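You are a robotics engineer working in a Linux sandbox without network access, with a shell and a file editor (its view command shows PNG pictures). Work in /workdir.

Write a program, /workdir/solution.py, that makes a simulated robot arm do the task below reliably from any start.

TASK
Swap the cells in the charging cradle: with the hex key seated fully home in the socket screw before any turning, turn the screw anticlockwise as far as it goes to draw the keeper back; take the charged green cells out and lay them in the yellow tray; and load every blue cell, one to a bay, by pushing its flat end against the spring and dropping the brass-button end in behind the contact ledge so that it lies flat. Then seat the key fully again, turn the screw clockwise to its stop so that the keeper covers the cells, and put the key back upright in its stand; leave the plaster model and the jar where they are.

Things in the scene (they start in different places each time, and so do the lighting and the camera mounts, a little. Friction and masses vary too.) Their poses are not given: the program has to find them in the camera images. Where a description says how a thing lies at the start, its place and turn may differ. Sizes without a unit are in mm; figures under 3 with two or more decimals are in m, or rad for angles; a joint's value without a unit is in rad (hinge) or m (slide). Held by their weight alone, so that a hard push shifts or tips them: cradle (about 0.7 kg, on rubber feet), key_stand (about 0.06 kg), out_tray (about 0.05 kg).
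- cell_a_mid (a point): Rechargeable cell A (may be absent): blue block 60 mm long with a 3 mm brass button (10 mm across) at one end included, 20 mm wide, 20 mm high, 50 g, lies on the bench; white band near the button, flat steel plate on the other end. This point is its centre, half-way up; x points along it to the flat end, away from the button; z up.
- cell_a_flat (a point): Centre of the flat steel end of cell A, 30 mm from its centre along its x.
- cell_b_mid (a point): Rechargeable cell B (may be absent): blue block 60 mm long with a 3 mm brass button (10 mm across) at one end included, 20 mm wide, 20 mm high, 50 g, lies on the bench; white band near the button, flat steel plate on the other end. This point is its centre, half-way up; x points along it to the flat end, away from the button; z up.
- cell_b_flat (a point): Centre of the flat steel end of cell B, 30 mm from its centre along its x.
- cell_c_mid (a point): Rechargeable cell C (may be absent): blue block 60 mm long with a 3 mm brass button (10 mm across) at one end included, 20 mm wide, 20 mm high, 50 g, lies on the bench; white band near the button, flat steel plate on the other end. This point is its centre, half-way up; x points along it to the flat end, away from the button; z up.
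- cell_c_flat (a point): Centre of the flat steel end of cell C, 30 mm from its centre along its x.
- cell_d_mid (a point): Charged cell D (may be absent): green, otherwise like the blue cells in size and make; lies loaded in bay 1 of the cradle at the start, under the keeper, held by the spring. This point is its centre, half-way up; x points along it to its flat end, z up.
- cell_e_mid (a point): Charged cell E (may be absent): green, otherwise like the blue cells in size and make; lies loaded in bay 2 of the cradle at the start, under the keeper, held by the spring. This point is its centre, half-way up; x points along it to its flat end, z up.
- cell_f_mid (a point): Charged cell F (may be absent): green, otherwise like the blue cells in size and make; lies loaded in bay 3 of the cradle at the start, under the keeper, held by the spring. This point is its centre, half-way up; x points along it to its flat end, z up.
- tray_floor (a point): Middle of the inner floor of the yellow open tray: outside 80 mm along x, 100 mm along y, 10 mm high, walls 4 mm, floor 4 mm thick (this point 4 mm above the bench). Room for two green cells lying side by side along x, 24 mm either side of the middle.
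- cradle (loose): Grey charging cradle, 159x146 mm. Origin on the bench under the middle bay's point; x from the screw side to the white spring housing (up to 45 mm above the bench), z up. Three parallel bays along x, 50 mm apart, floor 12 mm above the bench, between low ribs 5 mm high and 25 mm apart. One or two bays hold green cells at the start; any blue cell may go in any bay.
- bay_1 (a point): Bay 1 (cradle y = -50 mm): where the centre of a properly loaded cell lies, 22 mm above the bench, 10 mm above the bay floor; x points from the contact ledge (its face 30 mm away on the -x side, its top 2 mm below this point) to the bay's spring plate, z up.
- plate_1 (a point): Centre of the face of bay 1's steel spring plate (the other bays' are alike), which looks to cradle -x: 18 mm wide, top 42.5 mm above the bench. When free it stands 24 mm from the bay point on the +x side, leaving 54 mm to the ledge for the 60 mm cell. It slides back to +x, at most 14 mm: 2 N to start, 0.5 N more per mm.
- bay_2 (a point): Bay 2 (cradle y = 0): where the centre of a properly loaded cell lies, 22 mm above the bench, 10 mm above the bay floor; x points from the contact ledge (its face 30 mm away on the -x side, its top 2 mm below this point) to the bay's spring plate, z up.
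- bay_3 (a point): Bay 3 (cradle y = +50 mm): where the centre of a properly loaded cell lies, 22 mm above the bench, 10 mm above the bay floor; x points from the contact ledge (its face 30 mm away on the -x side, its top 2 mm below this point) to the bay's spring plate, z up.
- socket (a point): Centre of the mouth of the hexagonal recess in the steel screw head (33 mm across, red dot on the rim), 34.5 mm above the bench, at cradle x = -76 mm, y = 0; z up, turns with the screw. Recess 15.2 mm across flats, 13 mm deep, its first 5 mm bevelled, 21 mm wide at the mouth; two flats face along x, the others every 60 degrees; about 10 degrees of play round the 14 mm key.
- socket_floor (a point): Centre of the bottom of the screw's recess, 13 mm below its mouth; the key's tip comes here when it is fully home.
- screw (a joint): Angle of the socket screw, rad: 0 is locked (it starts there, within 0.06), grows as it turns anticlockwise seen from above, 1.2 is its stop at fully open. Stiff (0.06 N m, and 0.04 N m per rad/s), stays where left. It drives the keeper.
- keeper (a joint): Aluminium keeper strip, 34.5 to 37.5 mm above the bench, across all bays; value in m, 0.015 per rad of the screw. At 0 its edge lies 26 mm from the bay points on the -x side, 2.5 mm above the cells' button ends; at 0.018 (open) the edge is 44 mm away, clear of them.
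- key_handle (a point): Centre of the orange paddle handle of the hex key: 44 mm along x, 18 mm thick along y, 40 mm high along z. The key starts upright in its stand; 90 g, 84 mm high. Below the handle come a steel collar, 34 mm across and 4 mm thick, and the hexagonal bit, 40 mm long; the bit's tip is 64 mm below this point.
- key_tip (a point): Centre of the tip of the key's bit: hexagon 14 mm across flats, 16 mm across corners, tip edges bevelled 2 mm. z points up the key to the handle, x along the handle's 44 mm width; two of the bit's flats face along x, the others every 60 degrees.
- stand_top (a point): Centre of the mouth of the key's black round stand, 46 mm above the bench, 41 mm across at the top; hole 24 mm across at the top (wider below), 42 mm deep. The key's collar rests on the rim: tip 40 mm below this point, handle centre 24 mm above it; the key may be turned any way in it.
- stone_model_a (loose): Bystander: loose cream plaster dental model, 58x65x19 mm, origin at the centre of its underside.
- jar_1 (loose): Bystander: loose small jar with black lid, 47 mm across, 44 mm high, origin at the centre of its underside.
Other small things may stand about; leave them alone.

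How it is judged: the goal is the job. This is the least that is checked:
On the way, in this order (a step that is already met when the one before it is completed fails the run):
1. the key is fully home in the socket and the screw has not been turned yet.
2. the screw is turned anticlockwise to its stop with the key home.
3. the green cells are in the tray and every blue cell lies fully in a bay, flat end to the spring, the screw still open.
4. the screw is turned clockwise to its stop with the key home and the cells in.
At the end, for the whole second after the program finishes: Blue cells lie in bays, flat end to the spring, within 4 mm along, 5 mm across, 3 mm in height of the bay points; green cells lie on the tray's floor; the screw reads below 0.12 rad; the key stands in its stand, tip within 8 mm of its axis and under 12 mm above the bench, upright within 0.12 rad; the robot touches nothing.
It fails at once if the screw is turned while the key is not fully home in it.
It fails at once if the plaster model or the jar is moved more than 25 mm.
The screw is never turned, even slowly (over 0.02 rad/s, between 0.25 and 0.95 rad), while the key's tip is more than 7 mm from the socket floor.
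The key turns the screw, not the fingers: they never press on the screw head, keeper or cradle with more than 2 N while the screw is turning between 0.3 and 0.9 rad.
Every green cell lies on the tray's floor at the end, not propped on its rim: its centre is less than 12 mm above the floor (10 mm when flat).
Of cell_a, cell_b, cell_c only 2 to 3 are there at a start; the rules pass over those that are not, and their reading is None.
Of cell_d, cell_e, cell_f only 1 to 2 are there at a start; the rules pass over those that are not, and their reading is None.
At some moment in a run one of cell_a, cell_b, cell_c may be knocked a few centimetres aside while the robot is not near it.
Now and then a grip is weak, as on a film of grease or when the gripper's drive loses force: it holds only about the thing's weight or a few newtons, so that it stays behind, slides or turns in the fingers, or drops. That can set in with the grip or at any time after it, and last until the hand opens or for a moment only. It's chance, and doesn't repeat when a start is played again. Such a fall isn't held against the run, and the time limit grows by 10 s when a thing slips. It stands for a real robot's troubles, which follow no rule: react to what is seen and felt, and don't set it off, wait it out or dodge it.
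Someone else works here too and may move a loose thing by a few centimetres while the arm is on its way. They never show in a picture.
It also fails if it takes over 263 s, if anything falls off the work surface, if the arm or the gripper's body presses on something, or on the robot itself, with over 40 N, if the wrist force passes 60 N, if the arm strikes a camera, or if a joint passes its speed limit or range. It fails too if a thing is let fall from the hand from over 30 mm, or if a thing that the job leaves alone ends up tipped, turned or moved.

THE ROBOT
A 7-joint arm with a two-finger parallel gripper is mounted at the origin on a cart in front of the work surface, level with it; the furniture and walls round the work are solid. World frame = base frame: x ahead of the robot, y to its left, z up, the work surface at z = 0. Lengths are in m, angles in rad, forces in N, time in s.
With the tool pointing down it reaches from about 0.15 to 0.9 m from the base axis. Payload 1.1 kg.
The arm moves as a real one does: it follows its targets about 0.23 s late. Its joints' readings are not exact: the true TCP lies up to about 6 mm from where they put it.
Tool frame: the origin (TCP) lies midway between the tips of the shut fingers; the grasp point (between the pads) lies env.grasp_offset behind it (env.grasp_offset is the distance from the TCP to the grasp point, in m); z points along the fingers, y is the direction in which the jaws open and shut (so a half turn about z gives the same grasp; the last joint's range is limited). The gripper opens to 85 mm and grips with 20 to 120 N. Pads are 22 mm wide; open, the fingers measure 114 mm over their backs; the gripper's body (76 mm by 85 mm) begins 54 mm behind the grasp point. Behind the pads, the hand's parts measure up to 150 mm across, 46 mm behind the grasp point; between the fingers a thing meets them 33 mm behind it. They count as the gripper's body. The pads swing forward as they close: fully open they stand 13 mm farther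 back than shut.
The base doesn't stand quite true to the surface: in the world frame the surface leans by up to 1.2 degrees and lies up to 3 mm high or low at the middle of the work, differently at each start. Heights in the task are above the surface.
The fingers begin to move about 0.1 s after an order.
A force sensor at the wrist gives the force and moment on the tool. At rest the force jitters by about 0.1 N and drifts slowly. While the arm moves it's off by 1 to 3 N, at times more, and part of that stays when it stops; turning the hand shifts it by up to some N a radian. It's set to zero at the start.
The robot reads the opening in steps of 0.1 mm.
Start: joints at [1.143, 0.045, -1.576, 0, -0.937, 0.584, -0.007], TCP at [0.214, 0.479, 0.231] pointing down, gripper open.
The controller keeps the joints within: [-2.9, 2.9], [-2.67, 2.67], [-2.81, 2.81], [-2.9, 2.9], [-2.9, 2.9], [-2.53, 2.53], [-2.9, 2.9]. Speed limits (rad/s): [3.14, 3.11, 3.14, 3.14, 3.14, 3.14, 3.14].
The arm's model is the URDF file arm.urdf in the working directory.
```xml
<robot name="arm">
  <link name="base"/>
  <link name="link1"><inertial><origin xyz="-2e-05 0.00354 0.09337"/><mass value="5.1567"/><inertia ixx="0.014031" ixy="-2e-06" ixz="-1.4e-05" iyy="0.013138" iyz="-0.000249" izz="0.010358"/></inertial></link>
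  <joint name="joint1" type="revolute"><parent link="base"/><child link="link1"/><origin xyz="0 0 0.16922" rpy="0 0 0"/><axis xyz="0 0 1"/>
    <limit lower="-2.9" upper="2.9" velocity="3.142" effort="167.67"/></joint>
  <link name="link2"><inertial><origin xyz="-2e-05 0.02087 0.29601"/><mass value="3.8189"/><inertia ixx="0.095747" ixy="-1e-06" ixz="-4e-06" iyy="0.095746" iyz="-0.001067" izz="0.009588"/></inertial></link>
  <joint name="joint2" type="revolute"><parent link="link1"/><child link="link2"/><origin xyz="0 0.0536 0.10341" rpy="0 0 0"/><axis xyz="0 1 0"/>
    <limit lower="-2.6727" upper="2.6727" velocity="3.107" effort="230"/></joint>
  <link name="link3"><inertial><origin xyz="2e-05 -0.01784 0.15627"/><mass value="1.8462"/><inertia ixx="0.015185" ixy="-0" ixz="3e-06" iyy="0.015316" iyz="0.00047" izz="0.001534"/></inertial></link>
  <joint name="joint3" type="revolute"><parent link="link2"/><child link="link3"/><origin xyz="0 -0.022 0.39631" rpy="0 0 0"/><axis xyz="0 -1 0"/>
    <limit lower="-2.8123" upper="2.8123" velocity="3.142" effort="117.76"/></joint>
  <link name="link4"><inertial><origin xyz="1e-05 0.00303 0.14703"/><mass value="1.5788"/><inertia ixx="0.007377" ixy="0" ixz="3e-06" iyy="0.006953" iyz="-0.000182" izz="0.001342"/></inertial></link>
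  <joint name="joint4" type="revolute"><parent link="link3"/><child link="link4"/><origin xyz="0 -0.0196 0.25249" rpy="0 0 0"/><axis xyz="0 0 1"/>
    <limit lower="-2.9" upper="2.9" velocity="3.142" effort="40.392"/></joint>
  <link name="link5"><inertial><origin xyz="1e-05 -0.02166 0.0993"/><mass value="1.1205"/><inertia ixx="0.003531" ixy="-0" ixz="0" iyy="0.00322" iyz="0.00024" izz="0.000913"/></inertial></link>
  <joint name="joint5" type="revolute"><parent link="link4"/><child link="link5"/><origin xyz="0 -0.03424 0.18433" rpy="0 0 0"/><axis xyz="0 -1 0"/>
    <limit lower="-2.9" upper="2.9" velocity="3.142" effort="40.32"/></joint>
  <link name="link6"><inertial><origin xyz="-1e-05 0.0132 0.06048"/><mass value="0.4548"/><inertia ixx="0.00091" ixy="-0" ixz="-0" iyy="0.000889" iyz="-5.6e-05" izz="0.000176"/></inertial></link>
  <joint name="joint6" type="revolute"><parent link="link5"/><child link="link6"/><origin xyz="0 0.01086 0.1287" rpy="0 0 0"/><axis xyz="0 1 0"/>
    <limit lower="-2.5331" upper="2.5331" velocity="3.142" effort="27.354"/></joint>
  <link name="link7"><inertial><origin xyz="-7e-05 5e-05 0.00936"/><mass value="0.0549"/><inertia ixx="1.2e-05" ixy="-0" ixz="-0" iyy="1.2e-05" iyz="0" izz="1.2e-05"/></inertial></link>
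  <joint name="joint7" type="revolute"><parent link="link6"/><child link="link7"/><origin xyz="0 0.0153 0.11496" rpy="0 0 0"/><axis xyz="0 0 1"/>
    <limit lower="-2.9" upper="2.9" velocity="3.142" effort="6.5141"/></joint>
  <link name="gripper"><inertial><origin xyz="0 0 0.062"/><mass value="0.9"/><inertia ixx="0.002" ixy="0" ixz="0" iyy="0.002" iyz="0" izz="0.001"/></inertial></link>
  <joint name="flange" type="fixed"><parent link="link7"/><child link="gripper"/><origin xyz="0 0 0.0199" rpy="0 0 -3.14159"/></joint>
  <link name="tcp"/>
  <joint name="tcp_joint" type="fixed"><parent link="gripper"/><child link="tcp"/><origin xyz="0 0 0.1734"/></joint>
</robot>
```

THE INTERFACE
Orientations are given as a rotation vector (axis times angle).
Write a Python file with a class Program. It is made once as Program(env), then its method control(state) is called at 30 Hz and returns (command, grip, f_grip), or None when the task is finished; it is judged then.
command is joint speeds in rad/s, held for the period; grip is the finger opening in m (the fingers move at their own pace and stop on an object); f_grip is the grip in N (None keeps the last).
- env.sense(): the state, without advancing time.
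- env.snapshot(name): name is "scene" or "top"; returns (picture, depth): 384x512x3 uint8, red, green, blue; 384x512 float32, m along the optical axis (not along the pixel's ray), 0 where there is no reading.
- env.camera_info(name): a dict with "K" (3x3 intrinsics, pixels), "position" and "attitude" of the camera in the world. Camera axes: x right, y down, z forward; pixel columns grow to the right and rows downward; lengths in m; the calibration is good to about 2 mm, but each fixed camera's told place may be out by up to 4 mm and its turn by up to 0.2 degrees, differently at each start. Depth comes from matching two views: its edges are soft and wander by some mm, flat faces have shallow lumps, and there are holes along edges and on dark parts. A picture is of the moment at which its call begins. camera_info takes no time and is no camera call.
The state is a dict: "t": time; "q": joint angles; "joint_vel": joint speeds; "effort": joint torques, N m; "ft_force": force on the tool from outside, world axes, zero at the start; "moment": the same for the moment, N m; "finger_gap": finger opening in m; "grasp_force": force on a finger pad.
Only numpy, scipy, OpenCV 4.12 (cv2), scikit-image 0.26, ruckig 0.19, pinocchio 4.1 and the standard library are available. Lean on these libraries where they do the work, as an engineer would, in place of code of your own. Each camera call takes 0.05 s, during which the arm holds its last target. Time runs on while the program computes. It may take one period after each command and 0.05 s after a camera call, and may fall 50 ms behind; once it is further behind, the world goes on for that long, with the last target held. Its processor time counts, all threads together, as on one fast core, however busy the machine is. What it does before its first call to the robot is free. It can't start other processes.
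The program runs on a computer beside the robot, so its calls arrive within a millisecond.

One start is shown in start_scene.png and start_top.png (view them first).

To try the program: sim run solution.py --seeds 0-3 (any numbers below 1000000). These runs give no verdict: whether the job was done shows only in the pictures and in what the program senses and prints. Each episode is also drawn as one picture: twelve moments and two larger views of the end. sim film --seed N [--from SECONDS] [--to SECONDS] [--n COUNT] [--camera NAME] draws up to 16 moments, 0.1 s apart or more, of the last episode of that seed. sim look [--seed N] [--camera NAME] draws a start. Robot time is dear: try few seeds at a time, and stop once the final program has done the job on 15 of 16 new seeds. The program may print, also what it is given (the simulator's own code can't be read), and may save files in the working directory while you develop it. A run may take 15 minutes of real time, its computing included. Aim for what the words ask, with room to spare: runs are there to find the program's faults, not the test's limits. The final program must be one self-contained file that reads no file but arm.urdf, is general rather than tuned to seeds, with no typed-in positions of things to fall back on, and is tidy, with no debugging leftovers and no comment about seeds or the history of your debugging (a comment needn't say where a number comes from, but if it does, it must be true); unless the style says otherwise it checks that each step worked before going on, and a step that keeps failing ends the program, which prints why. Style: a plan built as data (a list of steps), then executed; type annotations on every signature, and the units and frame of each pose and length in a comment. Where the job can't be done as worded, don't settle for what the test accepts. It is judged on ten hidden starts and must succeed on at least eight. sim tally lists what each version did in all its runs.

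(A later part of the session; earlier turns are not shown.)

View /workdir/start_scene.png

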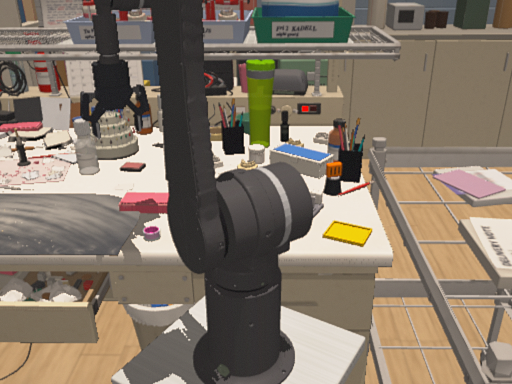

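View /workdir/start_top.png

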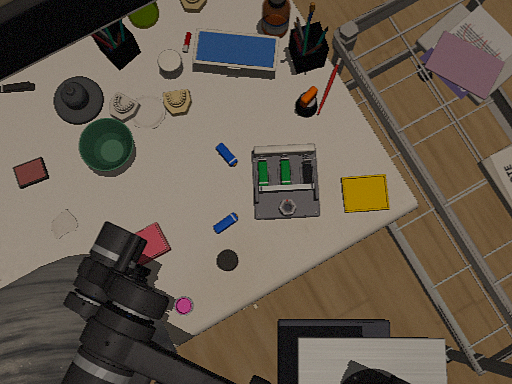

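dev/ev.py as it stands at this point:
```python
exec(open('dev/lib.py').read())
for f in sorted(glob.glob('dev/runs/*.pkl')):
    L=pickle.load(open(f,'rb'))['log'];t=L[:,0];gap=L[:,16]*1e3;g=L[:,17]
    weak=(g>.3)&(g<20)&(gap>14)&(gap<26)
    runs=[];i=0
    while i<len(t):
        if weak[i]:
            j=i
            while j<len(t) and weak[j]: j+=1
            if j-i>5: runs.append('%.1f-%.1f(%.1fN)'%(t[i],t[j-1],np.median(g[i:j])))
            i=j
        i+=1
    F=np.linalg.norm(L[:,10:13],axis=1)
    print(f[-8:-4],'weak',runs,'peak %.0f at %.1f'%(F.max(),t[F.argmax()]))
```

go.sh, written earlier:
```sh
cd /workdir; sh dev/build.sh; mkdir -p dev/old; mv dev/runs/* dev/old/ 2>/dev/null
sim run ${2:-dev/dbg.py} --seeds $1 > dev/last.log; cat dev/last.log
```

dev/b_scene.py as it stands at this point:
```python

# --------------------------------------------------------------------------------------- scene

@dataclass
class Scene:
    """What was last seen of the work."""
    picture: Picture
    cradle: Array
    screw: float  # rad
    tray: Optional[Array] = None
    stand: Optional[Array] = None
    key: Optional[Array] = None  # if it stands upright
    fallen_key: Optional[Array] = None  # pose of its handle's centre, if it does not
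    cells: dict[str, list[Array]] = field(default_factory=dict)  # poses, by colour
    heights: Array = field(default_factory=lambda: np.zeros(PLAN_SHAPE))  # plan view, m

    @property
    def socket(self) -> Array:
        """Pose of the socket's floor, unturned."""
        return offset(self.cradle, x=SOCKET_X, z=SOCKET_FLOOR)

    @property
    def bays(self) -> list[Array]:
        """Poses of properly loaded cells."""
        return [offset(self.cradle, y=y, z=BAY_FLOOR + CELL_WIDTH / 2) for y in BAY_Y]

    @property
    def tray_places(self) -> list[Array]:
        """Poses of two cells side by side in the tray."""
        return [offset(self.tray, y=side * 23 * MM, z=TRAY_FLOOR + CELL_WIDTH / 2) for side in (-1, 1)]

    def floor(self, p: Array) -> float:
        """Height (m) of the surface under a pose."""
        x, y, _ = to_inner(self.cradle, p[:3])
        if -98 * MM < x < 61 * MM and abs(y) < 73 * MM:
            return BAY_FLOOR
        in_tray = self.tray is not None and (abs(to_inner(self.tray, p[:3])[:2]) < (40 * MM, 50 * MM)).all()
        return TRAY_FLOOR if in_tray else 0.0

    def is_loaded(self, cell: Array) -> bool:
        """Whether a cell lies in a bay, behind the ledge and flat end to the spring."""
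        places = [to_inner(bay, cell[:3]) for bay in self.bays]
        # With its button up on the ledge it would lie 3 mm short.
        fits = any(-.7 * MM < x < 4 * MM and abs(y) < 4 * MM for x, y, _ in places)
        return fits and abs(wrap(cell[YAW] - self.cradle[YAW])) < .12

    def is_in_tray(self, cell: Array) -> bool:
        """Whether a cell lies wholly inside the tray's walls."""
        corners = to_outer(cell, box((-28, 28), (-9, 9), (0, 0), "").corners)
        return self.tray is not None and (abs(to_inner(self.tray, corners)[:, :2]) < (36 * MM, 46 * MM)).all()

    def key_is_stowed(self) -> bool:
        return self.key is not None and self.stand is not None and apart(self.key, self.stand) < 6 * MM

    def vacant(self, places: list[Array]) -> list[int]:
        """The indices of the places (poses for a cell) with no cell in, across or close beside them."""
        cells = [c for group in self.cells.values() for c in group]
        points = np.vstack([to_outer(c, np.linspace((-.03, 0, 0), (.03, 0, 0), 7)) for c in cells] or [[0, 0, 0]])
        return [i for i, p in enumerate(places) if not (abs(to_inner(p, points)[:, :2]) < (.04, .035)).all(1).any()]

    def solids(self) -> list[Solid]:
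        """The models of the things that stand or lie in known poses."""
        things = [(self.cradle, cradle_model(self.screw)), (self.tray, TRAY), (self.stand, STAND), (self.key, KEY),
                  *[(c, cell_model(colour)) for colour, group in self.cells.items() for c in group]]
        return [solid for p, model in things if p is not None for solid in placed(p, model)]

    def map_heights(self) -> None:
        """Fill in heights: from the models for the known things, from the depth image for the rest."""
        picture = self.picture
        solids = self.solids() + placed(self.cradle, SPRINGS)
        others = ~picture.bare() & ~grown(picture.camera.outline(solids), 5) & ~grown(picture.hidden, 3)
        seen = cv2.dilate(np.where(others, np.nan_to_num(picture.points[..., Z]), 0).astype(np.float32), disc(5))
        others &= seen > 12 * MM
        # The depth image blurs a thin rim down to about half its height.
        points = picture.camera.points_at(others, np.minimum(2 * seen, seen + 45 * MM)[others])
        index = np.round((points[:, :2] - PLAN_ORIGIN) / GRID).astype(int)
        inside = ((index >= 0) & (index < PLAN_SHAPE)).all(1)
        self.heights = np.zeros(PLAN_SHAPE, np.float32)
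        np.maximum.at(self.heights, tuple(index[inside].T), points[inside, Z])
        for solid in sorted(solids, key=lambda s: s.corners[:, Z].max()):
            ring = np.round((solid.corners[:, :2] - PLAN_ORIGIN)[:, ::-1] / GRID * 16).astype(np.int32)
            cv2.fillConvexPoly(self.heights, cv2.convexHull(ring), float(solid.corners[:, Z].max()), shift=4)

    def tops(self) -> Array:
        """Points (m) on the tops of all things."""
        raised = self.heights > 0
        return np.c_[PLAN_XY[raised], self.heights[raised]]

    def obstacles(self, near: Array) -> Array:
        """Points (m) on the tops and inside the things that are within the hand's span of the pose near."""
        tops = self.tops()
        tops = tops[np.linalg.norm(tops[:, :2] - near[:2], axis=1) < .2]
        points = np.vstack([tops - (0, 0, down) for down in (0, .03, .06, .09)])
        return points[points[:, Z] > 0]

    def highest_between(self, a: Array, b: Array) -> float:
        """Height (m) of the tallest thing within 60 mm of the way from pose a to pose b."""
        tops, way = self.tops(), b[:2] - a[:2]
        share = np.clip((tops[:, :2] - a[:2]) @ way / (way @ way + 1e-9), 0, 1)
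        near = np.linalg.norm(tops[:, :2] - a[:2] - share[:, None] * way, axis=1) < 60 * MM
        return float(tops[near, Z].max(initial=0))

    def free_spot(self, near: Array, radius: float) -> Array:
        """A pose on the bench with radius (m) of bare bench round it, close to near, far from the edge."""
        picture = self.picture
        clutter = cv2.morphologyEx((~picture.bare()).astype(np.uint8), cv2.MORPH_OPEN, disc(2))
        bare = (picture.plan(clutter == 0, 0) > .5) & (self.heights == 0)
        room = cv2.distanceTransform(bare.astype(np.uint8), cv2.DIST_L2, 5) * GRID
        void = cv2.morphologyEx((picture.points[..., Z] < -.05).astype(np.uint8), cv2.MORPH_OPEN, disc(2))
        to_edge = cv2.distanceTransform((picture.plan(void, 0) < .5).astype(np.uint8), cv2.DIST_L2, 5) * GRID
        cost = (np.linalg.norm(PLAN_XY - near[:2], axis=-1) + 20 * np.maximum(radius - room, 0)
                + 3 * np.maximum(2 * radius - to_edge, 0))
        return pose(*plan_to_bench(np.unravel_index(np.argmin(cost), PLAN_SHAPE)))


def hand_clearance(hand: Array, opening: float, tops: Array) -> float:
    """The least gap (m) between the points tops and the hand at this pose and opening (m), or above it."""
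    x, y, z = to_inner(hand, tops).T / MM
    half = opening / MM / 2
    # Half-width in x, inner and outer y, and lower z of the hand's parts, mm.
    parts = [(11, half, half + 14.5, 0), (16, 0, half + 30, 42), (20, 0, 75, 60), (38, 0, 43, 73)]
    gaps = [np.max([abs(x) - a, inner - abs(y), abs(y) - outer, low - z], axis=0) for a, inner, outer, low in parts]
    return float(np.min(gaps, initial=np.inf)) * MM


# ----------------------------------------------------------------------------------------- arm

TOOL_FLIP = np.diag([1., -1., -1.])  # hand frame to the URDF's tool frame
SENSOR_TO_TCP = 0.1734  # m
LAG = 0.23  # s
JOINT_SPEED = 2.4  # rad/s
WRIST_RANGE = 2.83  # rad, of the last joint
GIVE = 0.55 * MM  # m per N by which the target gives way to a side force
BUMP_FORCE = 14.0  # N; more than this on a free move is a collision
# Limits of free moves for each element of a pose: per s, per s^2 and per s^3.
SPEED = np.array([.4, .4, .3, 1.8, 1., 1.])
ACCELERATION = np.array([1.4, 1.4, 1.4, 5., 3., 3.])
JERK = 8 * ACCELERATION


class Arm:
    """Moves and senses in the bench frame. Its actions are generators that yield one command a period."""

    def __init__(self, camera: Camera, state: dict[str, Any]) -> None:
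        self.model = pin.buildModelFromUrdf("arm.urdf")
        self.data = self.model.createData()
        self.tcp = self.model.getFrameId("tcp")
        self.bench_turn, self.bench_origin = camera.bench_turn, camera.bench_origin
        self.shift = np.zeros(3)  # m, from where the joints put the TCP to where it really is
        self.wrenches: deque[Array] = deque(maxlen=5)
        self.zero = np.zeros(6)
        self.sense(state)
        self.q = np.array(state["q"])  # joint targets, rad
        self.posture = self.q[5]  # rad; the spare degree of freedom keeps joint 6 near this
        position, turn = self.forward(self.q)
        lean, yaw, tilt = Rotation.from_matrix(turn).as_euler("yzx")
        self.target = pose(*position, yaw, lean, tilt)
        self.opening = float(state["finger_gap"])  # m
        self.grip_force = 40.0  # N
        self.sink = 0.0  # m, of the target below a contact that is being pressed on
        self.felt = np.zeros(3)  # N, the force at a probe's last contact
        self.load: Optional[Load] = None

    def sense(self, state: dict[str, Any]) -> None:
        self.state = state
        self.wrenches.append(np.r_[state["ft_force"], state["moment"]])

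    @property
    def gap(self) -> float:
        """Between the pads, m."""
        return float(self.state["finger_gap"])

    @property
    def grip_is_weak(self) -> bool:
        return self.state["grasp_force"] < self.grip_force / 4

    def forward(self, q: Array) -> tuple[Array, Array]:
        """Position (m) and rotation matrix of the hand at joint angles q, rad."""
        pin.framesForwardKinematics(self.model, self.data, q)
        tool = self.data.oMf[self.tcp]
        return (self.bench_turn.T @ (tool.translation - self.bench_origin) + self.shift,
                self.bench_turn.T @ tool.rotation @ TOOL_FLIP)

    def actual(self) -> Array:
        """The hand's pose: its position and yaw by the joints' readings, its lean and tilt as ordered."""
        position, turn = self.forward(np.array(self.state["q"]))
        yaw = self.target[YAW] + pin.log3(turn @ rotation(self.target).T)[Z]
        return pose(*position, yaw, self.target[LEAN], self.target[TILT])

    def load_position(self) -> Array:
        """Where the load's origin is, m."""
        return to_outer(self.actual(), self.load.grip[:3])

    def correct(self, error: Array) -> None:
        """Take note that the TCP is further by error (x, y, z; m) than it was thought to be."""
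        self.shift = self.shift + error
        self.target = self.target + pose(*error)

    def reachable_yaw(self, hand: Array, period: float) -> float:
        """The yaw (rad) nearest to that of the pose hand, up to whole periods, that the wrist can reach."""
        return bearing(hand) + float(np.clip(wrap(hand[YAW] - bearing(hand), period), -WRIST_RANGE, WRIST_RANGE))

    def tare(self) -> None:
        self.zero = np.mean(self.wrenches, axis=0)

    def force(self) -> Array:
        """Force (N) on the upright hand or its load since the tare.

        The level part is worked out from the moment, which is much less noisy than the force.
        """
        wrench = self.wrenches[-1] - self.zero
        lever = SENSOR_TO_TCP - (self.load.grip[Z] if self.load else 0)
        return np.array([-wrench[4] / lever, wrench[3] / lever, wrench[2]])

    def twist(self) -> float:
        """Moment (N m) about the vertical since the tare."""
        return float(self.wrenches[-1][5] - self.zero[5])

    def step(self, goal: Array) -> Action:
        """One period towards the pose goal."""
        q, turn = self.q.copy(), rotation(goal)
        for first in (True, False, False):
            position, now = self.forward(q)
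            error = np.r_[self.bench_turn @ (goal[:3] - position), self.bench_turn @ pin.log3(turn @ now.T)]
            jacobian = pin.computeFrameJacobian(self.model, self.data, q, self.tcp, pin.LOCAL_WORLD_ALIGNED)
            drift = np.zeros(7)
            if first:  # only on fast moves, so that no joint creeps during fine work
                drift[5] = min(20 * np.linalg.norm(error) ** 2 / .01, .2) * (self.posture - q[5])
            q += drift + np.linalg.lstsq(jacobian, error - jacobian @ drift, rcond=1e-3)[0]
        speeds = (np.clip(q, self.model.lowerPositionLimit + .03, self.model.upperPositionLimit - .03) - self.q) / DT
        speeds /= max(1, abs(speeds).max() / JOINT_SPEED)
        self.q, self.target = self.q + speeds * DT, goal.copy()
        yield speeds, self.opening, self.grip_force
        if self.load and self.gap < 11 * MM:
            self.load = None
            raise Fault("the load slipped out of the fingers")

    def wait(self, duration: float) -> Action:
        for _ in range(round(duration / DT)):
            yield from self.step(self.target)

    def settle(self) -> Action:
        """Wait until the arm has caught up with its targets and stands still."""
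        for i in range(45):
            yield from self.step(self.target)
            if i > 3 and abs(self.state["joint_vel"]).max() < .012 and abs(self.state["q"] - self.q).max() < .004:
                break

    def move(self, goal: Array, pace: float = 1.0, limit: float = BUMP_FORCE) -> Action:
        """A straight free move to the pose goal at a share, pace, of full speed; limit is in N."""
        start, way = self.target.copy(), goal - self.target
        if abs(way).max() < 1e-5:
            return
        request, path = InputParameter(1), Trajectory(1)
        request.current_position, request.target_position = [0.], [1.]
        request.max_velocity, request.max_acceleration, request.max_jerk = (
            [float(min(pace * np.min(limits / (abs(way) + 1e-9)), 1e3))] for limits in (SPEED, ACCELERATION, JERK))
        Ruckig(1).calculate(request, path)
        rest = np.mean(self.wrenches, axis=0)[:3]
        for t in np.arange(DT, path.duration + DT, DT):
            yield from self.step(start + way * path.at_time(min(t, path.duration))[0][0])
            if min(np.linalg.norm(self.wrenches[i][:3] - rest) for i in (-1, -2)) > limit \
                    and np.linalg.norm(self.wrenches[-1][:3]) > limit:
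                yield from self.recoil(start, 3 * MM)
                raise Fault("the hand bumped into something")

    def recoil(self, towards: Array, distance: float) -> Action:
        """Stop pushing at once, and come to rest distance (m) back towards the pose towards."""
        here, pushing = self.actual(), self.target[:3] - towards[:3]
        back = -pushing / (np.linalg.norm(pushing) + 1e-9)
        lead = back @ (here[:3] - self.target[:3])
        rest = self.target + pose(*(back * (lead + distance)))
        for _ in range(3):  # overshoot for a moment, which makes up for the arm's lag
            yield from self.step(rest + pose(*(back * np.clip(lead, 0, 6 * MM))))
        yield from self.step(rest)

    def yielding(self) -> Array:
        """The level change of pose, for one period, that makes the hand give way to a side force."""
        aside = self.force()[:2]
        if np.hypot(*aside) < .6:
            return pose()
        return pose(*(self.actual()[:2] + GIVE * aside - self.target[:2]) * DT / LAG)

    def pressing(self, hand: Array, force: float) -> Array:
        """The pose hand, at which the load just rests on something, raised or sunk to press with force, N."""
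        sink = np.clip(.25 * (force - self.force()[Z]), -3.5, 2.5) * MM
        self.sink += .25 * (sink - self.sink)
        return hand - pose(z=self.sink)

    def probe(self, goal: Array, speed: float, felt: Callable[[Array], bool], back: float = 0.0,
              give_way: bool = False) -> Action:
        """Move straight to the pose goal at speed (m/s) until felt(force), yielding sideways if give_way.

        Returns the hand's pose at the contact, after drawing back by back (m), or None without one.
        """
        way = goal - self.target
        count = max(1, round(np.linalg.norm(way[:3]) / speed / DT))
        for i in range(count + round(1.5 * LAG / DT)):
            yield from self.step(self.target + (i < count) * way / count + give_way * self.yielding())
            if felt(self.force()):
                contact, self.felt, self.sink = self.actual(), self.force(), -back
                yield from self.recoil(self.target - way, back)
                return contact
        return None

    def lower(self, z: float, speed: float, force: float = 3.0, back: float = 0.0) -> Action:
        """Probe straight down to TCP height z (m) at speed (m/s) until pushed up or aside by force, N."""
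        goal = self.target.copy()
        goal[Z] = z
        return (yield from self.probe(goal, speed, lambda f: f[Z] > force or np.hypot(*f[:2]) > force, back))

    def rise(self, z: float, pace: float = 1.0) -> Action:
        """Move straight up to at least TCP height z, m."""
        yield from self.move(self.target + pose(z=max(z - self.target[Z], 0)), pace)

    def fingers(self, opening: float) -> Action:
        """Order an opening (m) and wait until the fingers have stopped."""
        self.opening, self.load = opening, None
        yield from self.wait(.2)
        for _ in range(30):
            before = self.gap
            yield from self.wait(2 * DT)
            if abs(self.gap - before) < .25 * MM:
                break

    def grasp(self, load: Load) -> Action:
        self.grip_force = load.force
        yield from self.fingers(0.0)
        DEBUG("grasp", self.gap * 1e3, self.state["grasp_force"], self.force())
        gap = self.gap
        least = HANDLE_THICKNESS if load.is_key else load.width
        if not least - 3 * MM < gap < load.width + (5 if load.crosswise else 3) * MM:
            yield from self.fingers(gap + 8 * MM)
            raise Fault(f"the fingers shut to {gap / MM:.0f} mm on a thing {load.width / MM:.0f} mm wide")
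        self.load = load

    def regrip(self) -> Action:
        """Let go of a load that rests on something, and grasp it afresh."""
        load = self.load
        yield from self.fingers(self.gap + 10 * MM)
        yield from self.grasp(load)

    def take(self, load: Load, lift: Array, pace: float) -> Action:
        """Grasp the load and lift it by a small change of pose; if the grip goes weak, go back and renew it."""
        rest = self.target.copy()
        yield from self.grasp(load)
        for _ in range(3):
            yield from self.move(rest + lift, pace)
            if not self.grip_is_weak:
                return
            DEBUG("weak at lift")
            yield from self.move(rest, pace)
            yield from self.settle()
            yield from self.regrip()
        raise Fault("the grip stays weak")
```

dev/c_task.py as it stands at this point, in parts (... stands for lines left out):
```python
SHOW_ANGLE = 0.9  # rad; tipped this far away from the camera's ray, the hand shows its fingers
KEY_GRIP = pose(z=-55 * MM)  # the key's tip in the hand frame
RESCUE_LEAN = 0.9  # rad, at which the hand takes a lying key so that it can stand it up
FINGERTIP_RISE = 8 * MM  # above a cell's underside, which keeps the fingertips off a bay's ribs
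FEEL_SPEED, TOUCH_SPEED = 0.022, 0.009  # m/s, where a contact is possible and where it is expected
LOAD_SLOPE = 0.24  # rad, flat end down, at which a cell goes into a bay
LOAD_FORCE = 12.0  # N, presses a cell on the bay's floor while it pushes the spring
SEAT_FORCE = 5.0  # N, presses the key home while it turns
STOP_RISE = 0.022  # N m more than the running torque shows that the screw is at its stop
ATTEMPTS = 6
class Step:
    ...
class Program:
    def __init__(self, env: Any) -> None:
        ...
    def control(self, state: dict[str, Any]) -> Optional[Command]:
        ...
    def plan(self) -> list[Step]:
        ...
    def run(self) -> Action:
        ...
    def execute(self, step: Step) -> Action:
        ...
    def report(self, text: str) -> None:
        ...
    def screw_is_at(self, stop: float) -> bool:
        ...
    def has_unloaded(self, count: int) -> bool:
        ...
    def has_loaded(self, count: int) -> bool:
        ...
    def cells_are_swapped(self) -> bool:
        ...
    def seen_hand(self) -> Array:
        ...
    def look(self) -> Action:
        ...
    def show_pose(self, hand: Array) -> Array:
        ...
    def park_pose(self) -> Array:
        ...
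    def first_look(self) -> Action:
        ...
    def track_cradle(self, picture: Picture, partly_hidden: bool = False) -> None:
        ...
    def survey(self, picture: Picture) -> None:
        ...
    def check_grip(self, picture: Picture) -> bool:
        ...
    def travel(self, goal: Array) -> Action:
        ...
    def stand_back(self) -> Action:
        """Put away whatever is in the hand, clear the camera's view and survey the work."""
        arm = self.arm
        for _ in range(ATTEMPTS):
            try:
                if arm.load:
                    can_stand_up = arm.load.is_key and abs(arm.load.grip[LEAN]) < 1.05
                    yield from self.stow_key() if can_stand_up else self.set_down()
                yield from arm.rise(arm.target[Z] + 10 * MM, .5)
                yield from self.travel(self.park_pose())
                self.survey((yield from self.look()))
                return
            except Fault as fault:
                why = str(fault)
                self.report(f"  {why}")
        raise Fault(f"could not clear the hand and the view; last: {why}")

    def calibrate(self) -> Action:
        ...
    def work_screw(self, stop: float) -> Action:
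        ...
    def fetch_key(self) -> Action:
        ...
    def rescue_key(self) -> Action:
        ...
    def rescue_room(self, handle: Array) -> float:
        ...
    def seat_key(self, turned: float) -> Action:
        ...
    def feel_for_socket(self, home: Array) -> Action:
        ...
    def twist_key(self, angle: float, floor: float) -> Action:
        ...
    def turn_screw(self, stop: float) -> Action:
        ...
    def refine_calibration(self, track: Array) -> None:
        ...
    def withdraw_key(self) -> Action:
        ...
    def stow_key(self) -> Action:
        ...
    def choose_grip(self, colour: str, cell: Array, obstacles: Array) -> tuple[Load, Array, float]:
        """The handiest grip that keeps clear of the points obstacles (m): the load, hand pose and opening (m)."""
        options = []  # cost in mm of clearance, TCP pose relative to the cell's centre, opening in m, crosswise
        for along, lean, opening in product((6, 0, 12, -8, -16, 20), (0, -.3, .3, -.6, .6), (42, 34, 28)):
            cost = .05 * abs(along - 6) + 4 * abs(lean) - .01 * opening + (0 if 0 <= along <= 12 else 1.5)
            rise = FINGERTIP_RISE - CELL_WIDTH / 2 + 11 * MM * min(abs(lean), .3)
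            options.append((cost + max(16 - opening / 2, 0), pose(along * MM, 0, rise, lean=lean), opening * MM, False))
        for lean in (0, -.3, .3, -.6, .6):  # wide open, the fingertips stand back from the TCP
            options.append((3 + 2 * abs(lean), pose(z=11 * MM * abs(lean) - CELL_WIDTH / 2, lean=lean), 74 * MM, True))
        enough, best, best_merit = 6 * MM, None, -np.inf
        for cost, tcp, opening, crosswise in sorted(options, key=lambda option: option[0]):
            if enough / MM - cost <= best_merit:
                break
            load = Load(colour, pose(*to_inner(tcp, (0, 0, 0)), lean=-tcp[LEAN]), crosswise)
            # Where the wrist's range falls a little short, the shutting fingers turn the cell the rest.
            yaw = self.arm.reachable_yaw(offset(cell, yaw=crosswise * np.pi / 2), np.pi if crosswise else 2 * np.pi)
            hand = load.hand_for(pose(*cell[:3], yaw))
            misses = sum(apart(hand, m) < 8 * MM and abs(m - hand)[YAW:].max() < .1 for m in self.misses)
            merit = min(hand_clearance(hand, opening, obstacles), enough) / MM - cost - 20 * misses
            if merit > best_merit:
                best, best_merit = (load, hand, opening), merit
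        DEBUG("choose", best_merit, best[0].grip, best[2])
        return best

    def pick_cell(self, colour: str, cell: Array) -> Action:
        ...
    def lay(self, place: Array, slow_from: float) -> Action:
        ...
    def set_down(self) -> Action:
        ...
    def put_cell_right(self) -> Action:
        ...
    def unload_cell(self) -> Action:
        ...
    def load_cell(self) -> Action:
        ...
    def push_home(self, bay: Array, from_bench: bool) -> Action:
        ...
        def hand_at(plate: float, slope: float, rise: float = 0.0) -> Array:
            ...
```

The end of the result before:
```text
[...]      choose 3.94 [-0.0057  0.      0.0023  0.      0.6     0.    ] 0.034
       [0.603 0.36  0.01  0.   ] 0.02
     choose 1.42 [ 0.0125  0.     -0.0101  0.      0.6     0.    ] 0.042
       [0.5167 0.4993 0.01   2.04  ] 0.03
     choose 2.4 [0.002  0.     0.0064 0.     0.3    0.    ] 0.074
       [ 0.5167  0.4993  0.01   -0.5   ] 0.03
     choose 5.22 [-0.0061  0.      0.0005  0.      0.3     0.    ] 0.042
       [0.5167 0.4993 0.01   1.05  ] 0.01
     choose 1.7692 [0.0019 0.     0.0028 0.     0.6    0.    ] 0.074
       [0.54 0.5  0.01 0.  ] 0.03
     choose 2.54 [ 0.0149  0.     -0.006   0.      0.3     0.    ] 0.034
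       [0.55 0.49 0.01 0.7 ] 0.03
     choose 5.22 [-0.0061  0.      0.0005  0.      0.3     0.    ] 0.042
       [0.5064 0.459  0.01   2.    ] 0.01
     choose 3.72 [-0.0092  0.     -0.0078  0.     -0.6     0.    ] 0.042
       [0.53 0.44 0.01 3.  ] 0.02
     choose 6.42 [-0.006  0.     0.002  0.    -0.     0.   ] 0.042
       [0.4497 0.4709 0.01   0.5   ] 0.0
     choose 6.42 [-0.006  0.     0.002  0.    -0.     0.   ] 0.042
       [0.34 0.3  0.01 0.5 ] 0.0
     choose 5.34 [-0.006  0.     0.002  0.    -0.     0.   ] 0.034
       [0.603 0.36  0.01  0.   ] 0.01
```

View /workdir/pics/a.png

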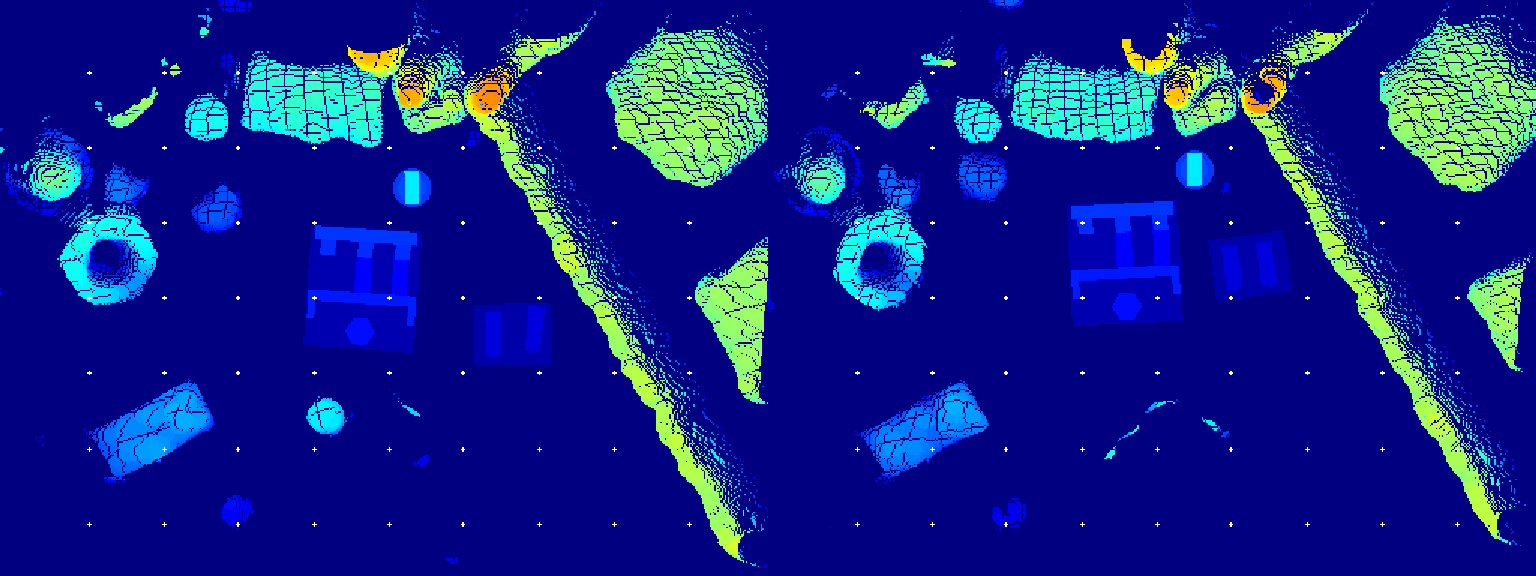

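```bash
cd /workdir && python - <<'E'
exec(open('dev/ed.py').read())
edit('dev/b_scene.py',[
("        others &= seen > 12 * MM\n","        others = cv2.morphologyEx((others & (seen > 12 * MM)).astype(np.uint8), cv2.MORPH_OPEN, disc(2)) > 0\n"),
("(20, 0, 75, 60), (38","(20, 0, 64 + half / 4, 60), (38"),
])
edit('dev/c_task.py',[
("            rise = FINGERTIP_RISE","            cost += 1 if abs(lean) > .4 else 0\n            rise = FINGERTIP_RISE"),
("""                yield from self.travel(self.park_pose())
                self.survey((yield from self.look()))
                return
""","""                for beside in (pose(), pose(-.03, -.09)):  # the parked hand may hide something
                    yield from self.travel(self.park_pose() + beside)
                    self.survey((yield from self.look()))
                    if all(len(self.scene.cells[colour]) >= count for colour, count in self.counts.items()) \\
                            and (self.scene.key is not None or self.scene.fallen_key is not None):
                        break
                return
"""),
])
E
sh dev/go.sh 12-15; python dev/ev.py; grep -hE "weak|floor|peck|lay |choose|^[0-9]" dev/runs/*.txt | cut -c1-150
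```

```text
seed 12: ran (179.3 s, 7.42 s of it while the program computed)
  peaks (forces smoothed over 0.04 s; joint_speed as a share of its limit): {'wrist_N': 31.88, 'joint_speed': 0.73}; upsets: ['cell_a knocked at 14.6 s']
  printed:
    dev/runs/1799226663637
       1.6 s  match the arm to the camera
      14.7 s  open the keeper
      49.9 s  lay green cell 1 in the tray
      64.0 s  load blue cell 1
      70.3 s    the cell was hemmed in and has to be taken afresh
      78.8 s  load blue cell 1
      99.5 s  load blue cell 2
     120.7 s  load blue cell 3
     141.7 s  shut the keeper
     177.1 s  finished
seed 13: ran (219.42 s, 9.33 s of it while the program computed)
  peaks (forces smoothed over 0.04 s; joint_speed as a share of its limit): {'wrist_N': 37.15, 'joint_speed': 0.73}; upsets: ['out_tray was moved 32 mm at 3.4 s', 'cell_a knocked at 46.8 s']
  printed:
    dev/runs/1799226663462
       1.6 s  match the arm to the camera
      12.3 s  open the keeper
      48.9 s  lay green cell 1 in the tray
      63.9 s  lay green cell 2 in the tray
      77.3 s  load blue cell 1
     107.5 s  load blue cell 2
     127.4 s  load blue cell 3
     133.7 s    the cell was hemmed in and has to be taken afresh
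     142.9 s  load blue cell 3
     152.5 s    the cell sits badly in the fingers
     160.0 s  load blue cell 3
     180.5 s  shut the keeper
     217.2 s  finished
seed 14: ran (266.6 s, 14.08 s of it while the program computed)
  peaks (forces smoothed over 0.04 s; joint_speed as a share of its limit): {'wrist_N': 28.99, 'joint_speed': 0.73}; upsets: ['cell_c knocked at 46.0 s']
  printed:
    dev/runs/1799226666386
       1.5 s  match the arm to the camera
      13.5 s  open the keeper
      50.6 s  lay green cell 1 in the tray
      68.4 s  load blue cell 1
      92.3 s  load blue cell 1
     100.6 s    the cell sits badly in the fingers
     110.3 s  load blue cell 1
     137.2 s  load blue cell 2
     143.1 s    the cell was hemmed in and has to be taken afresh
     153.2 s  load blue cell 2
     169.0 s    the cell met something above the bay
     178.3 s  load blue cell 2
     190.1 s    the cell met something above the bay
     199.9 s  load blue cell 2
     211.8 s    the cell met something above the bay
     221.2 s  load blue cell 2
     232.9 s    the cell met something above the bay
     243.1 s  load blue cell 2
     255.1 s    the cell met something above the bay
     264.5 s  stopped: could not load blue cell 2 in 6 attempts; last: the cell met something above the bay
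seed 15: ran (248.25 s, 9.53 s of it while the program computed)
  peaks (forces smoothed over 0.04 s; joint_speed as a share of its limit): {'wrist_N': 35.39, 'joint_speed': 0.66}; upsets: ['cell_c knocked at 32.9 s']
  printed:
    dev/runs/1799226666664
       1.6 s  match the arm to the camera
      13.5 s  open the keeper
      49.1 s  lay green cell 1 in the tray
      63.9 s  load blue cell 1
      86.3 s  load blue cell 2
     108.5 s  load blue cell 2
     135.8 s  load blue cell 2
     162.4 s  load blue cell 2
     189.3 s  load blue cell 3
     210.9 s  shut the keeper
     246.1 s  stopped: the last look does not show every cell in its place
seed 12 drawn, picture: /workdir/pics/film_38_12.png
seed 13 drawn, picture: /workdir/pics/film_38_13.png
seed 14 drawn, picture: /workdir/pics/film_38_14.png
seed 15 drawn, picture: /workdir/pics/film_38_15.png
4 run
3462 weak ['82.6-92.4(17.0N)', '92.5-95.4(16.7N)'] peak 37 at 123.0
3637 weak ['83.9-84.2(4.3N)'] peak 33 at 116.2
6386 weak ['82.8-83.1(19.3N)', '158.7-159.1(6.6N)'] peak 30 at 86.6
6664 weak [] peak 36 at 104.0
1.6 match the arm to the camera
12.3 open the keeper
        29.5 peck [0.6464, 0.1446, 1.0791] [-0.4948, -0.4393, 5.1354]
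48.9 lay green cell 1 in the tray
        48.9 choose 6.34 [-0.006, 0.0, 0.002, 0.0, -0.0, 0.0] 0.034
        60.3 lay [0.6773, -0.2255, 0.7757]
63.9 lay green cell 2 in the tray
        63.9 choose 6.42 [-0.006, 0.0, 0.002, 0.0, -0.0, 0.0] 0.042
        74.6 lay [0.7103, -0.3338, 1.0027]
77.3 load blue cell 1
        77.3 choose 6.42 [-0.006, 0.0, 0.002, 0.0, -0.0, 0.0] 0.042
        93.0 floor [0.6721, -0.069, -8.519] [-1.0396, 0.3687, 5.6211]
        96.0 floor [0.1665, 2.7431, -7.899] [-1.76, -7.4527, 5.0818]
        97.9 floor [0.9194, -1.8125, 4.9869] [-0.5924, 6.9089, 4.724]
        100.8 floor [1.3153, -0.208, -8.2316] [-1.4942, -0.4467, 4.9157]
107.5 load blue cell 2
        107.5 choose 5.14 [-0.0061, 0.0, 0.0005, 0.0, 0.3, 0.0] 0.034
        121.6 floor [0.729, 0.065, -1.2977] [-2.9839, 0.3159, 5.261]
127.4 load blue cell 3
        127.4 choose 0.42 [0.0125, 0.0, -0.0101, 0.0, 0.6, 0.0] 0.042
133.7   the cell was hemmed in and has to be taken afresh
        139.7 lay [0.363, 0.6609, 0.7176]
142.9 load blue cell 3
        142.9 choose 1.2407 [-0.0053, 0.0, -0.003, 0.0, -0.3, 0.0] 0.034
152.5   the cell sits badly in the fingers
        157.1 lay [0.5064, 0.2207, 3.4588]
160.0 load blue cell 3
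        160.0 choose 6.42 [-0.006, 0.0, 0.002, 0.0, -0.0, 0.0] 0.042
        174.0 floor [0.4779, -0.0016, -0.6983] [-3.8568, 0.5564, 5.4492]
180.5 shut the keeper
        197.7 peck [0.5827, 0.3938, 1.1519] [-2.0521, -0.8222, 8.3579]
217.2 finished
1.6 match the arm to the camera
14.7 open the keeper
        31.3 peck [1.4424, -0.1457, -0.2265] [-1.5783, 0.1461, 7.6211]
49.9 lay green cell 1 in the tray
        49.9 choose 6.34 [-0.006, 0.0, 0.002, 0.0, -0.0, 0.0] 0.034
        61.0 lay [0.703, 0.0886, 0.5321]
64.0 load blue cell 1
        64.0 choose 3.02 [-0.0057, 0.0, 0.0023, 0.0, 0.6, 0.0] 0.042
70.3   the cell was hemmed in and has to be taken afresh
        75.4 lay [0.2734, 0.195, -0.2747]
78.8 load blue cell 1
        78.8 choose 6.42 [-0.006, 0.0, 0.002, 0.0, -0.0, 0.0] 0.042
        92.8 floor [0.9773, -0.0084, 2.2818] [-3.9247, 0.6747, 5.5671]
99.5 load blue cell 2
        99.5 choose 6.42 [-0.006, 0.0, 0.002, 0.0, -0.0, 0.0] 0.042
        114.0 floor [0.6932, -0.0434, 0.8506] [-3.7196, 0.4063, 5.3144]
120.7 load blue cell 3
        120.7 choose 6.42 [-0.006, 0.0, 0.002, 0.0, -0.0, 0.0] 0.042
        135.2 floor [0.7094, 0.0452, -0.3587] [-3.8039, 0.4881, 5.6675]
141.7 shut the keeper
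        158.3 peck [0.2249, 0.1219, -0.4191] [-1.6805, -1.5213, 6.5916]
177.1 finished
1.5 match the arm to the camera
13.5 open the keeper
        30.7 peck [0.5954, 0.3939, 0.5774] [-1.1821, -0.6497, 7.7162]
50.6 lay green cell 1 in the tray
        50.6 choose 6.42 [-0.006, 0.0, 0.002, 0.0, -0.0, 0.0] 0.042
        62.5 lay [0.7033, 0.1732, 0.9196]
68.4 load blue cell 1
        68.4 choose 6.42 [-0.006, 0.0, 0.002, 0.0, -0.0, 0.0] 0.042
        82.4 floor [0.768, 0.1815, -2.5307] [-0.818, 0.1483, 5.4089]
        84.4 floor [1.492, 3.5817, 1.8525] [-2.1397, -0.8514, 6.028]
92.3 load blue cell 1
        92.3 choose 6.42 [-0.006, 0.0, 0.002, 0.0, -0.0, 0.0] 0.042
100.6   the cell sits badly in the fingers
        105.6 lay [0.666, 0.4039, 0.5255]
110.3 load blue cell 1
        110.3 choose 6.42 [-0.006, 0.0, 0.002, 0.0, -0.0, 0.0] 0.042
        123.8 floor [0.847, 0.1897, 2.9745] [-4.0842, -0.2447, 7.296]
        125.5 floor [0.6882, 2.8034, 4.0224] [-2.6129, -7.1207, 4.868]
        127.3 floor [1.2701, -2.3473, 2.6228] [-2.2277, 3.7019, 5.1265]
        129.1 floor [0.8035, -0.0133, 2.9046] [-3.4873, -0.2081, 6.6514]
137.2 load blue cell 2
        137.2 choose 2.4 [0.002, 0.0, 0.0064, 0.0, 0.3, 0.0] 0.074
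143.1   the cell was hemmed in and has to be taken afresh
        148.5 lay [0.4619, 0.5432, 0.8869]
153.2 load blue cell 2
        153.2 choose 6.42 [-0.006, 0.0, 0.002, 0.0, -0.0, 0.0] 0.042
        159.1 weak at lift
169.0   the cell met something above the bay
        173.5 lay [0.6679, 0.2042, 2.2996]
178.3 load blue cell 2
        178.3 choose 6.42 [-0.006, 0.0, 0.002, 0.0, -0.0, 0.0] 0.042
190.1   the cell met something above the bay
        195.0 lay [0.3637, 0.6321, -1.4408]
199.9 load blue cell 2
        199.9 choose 6.42 [-0.006, 0.0, 0.002, 0.0, -0.0, 0.0] 0.042
211.8   the cell met something above the bay
        216.3 lay [0.6664, 0.1976, 1.3213]
221.2 load blue cell 2
        221.2 choose 6.42 [-0.006, 0.0, 0.002, 0.0, -0.0, 0.0] 0.042
232.9   the cell met something above the bay
        237.8 lay [0.6169, 0.2041, -1.1712]
243.1 load blue cell 2
        243.1 choose 6.42 [-0.006, 0.0, 0.002, 0.0, -0.0, 0.0] 0.042
255.1   the cell met something above the bay
        259.7 lay [0.6629, 0.2051, 1.0651]
264.5 stopped: could not load blue cell 2 in 6 attempts; last: the cell met something above the bay
1.6 match the arm to the camera
13.5 open the keeper
        29.9 peck [0.8168, 0.1222, 0.8308] [-0.7478, -0.6993, 7.4272]
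49.1 lay green cell 1 in the tray
        49.1 choose 6.42 [-0.006, 0.0, 0.002, 0.0, -0.0, 0.0] 0.042
        60.3 lay [0.695, -0.0935, 0.1268]
63.9 load blue cell 1
        63.9 choose 6.42 [-0.006, 0.0, 0.002, 0.0, -0.0, 0.0] 0.042
        79.9 floor [0.9642, 0.2528, 0.4704] [-4.3691, -0.4689, 7.0869]
86.3 load blue cell 2
        86.3 choose 5.22 [-0.0061, 0.0, 0.0005, 0.0, 0.3, 0.0] 0.042
        102.5 floor [1.0958, 0.4712, 2.2799] [-3.2996, -0.2235, 5.3114]
108.5 load blue cell 2
        108.5 choose 6.34 [-0.006, 0.0, 0.002, 0.0, -0.0, 0.0] 0.034
        122.5 floor [0.5856, 0.1975, -2.1929] [-4.054, -0.4445, 7.4466]
        124.5 floor [1.2581, 3.6836, 1.6451] [-4.483, -0.2326, 5.3296]
        126.8 floor [0.9882, -3.2188, -2.1367] [-4.828, 2.4495, 7.1729]
        129.1 floor [1.2297, 0.357, -2.2303] [-4.2465, -0.1145, 7.6881]
135.8 load blue cell 2
        135.8 choose 6.34 [-0.006, 0.0, 0.002, 0.0, -0.0, 0.0] 0.034
        149.4 floor [0.5854, 0.1166, -1.394] [-3.6099, -0.8555, 5.7076]
        151.2 floor [0.7799, 3.4662, 2.6031] [-3.9804, -0.781, 5.3496]
        153.4 floor [1.1273, -3.1148, -1.4084] [-4.7286, 3.0782, 7.8255]
        155.6 floor [1.5201, 0.4296, -1.4598] [-3.6187, -0.1578, 6.5695]
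162.4 load blue cell 2
        162.4 choose 6.34 [-0.006, 0.0, 0.002, 0.0, -0.0, 0.0] 0.034
        176.3 floor [0.5826, 0.154, -1.376] [-3.8237, -0.5432, 5.7598]
        178.2 floor [0.8415, 3.6505, 2.6274] [-4.0658, -0.099, 5.2412]
        180.3 floor [1.1821, -3.1685, -1.2007] [-4.0045, 2.9003, 4.6971]
        182.5 floor [1.5121, 0.4507, -1.4447] [-3.8047, -0.0661, 7.14]
189.3 load blue cell 3
        189.3 choose 6.42 [-0.006, 0.0, 0.002, 0.0, -0.0, 0.0] 0.042
        204.2 floor [0.9315, 0.4199, 0.5626] [-4.6938, 0.0392, 7.2519]
210.9 shut the keeper
        227.7 peck [0.2831, -0.1315, 0.4621] [-2.0892, -0.5991, 6.5423]
246.1 stopped: the last look does not show every cell in its place
```

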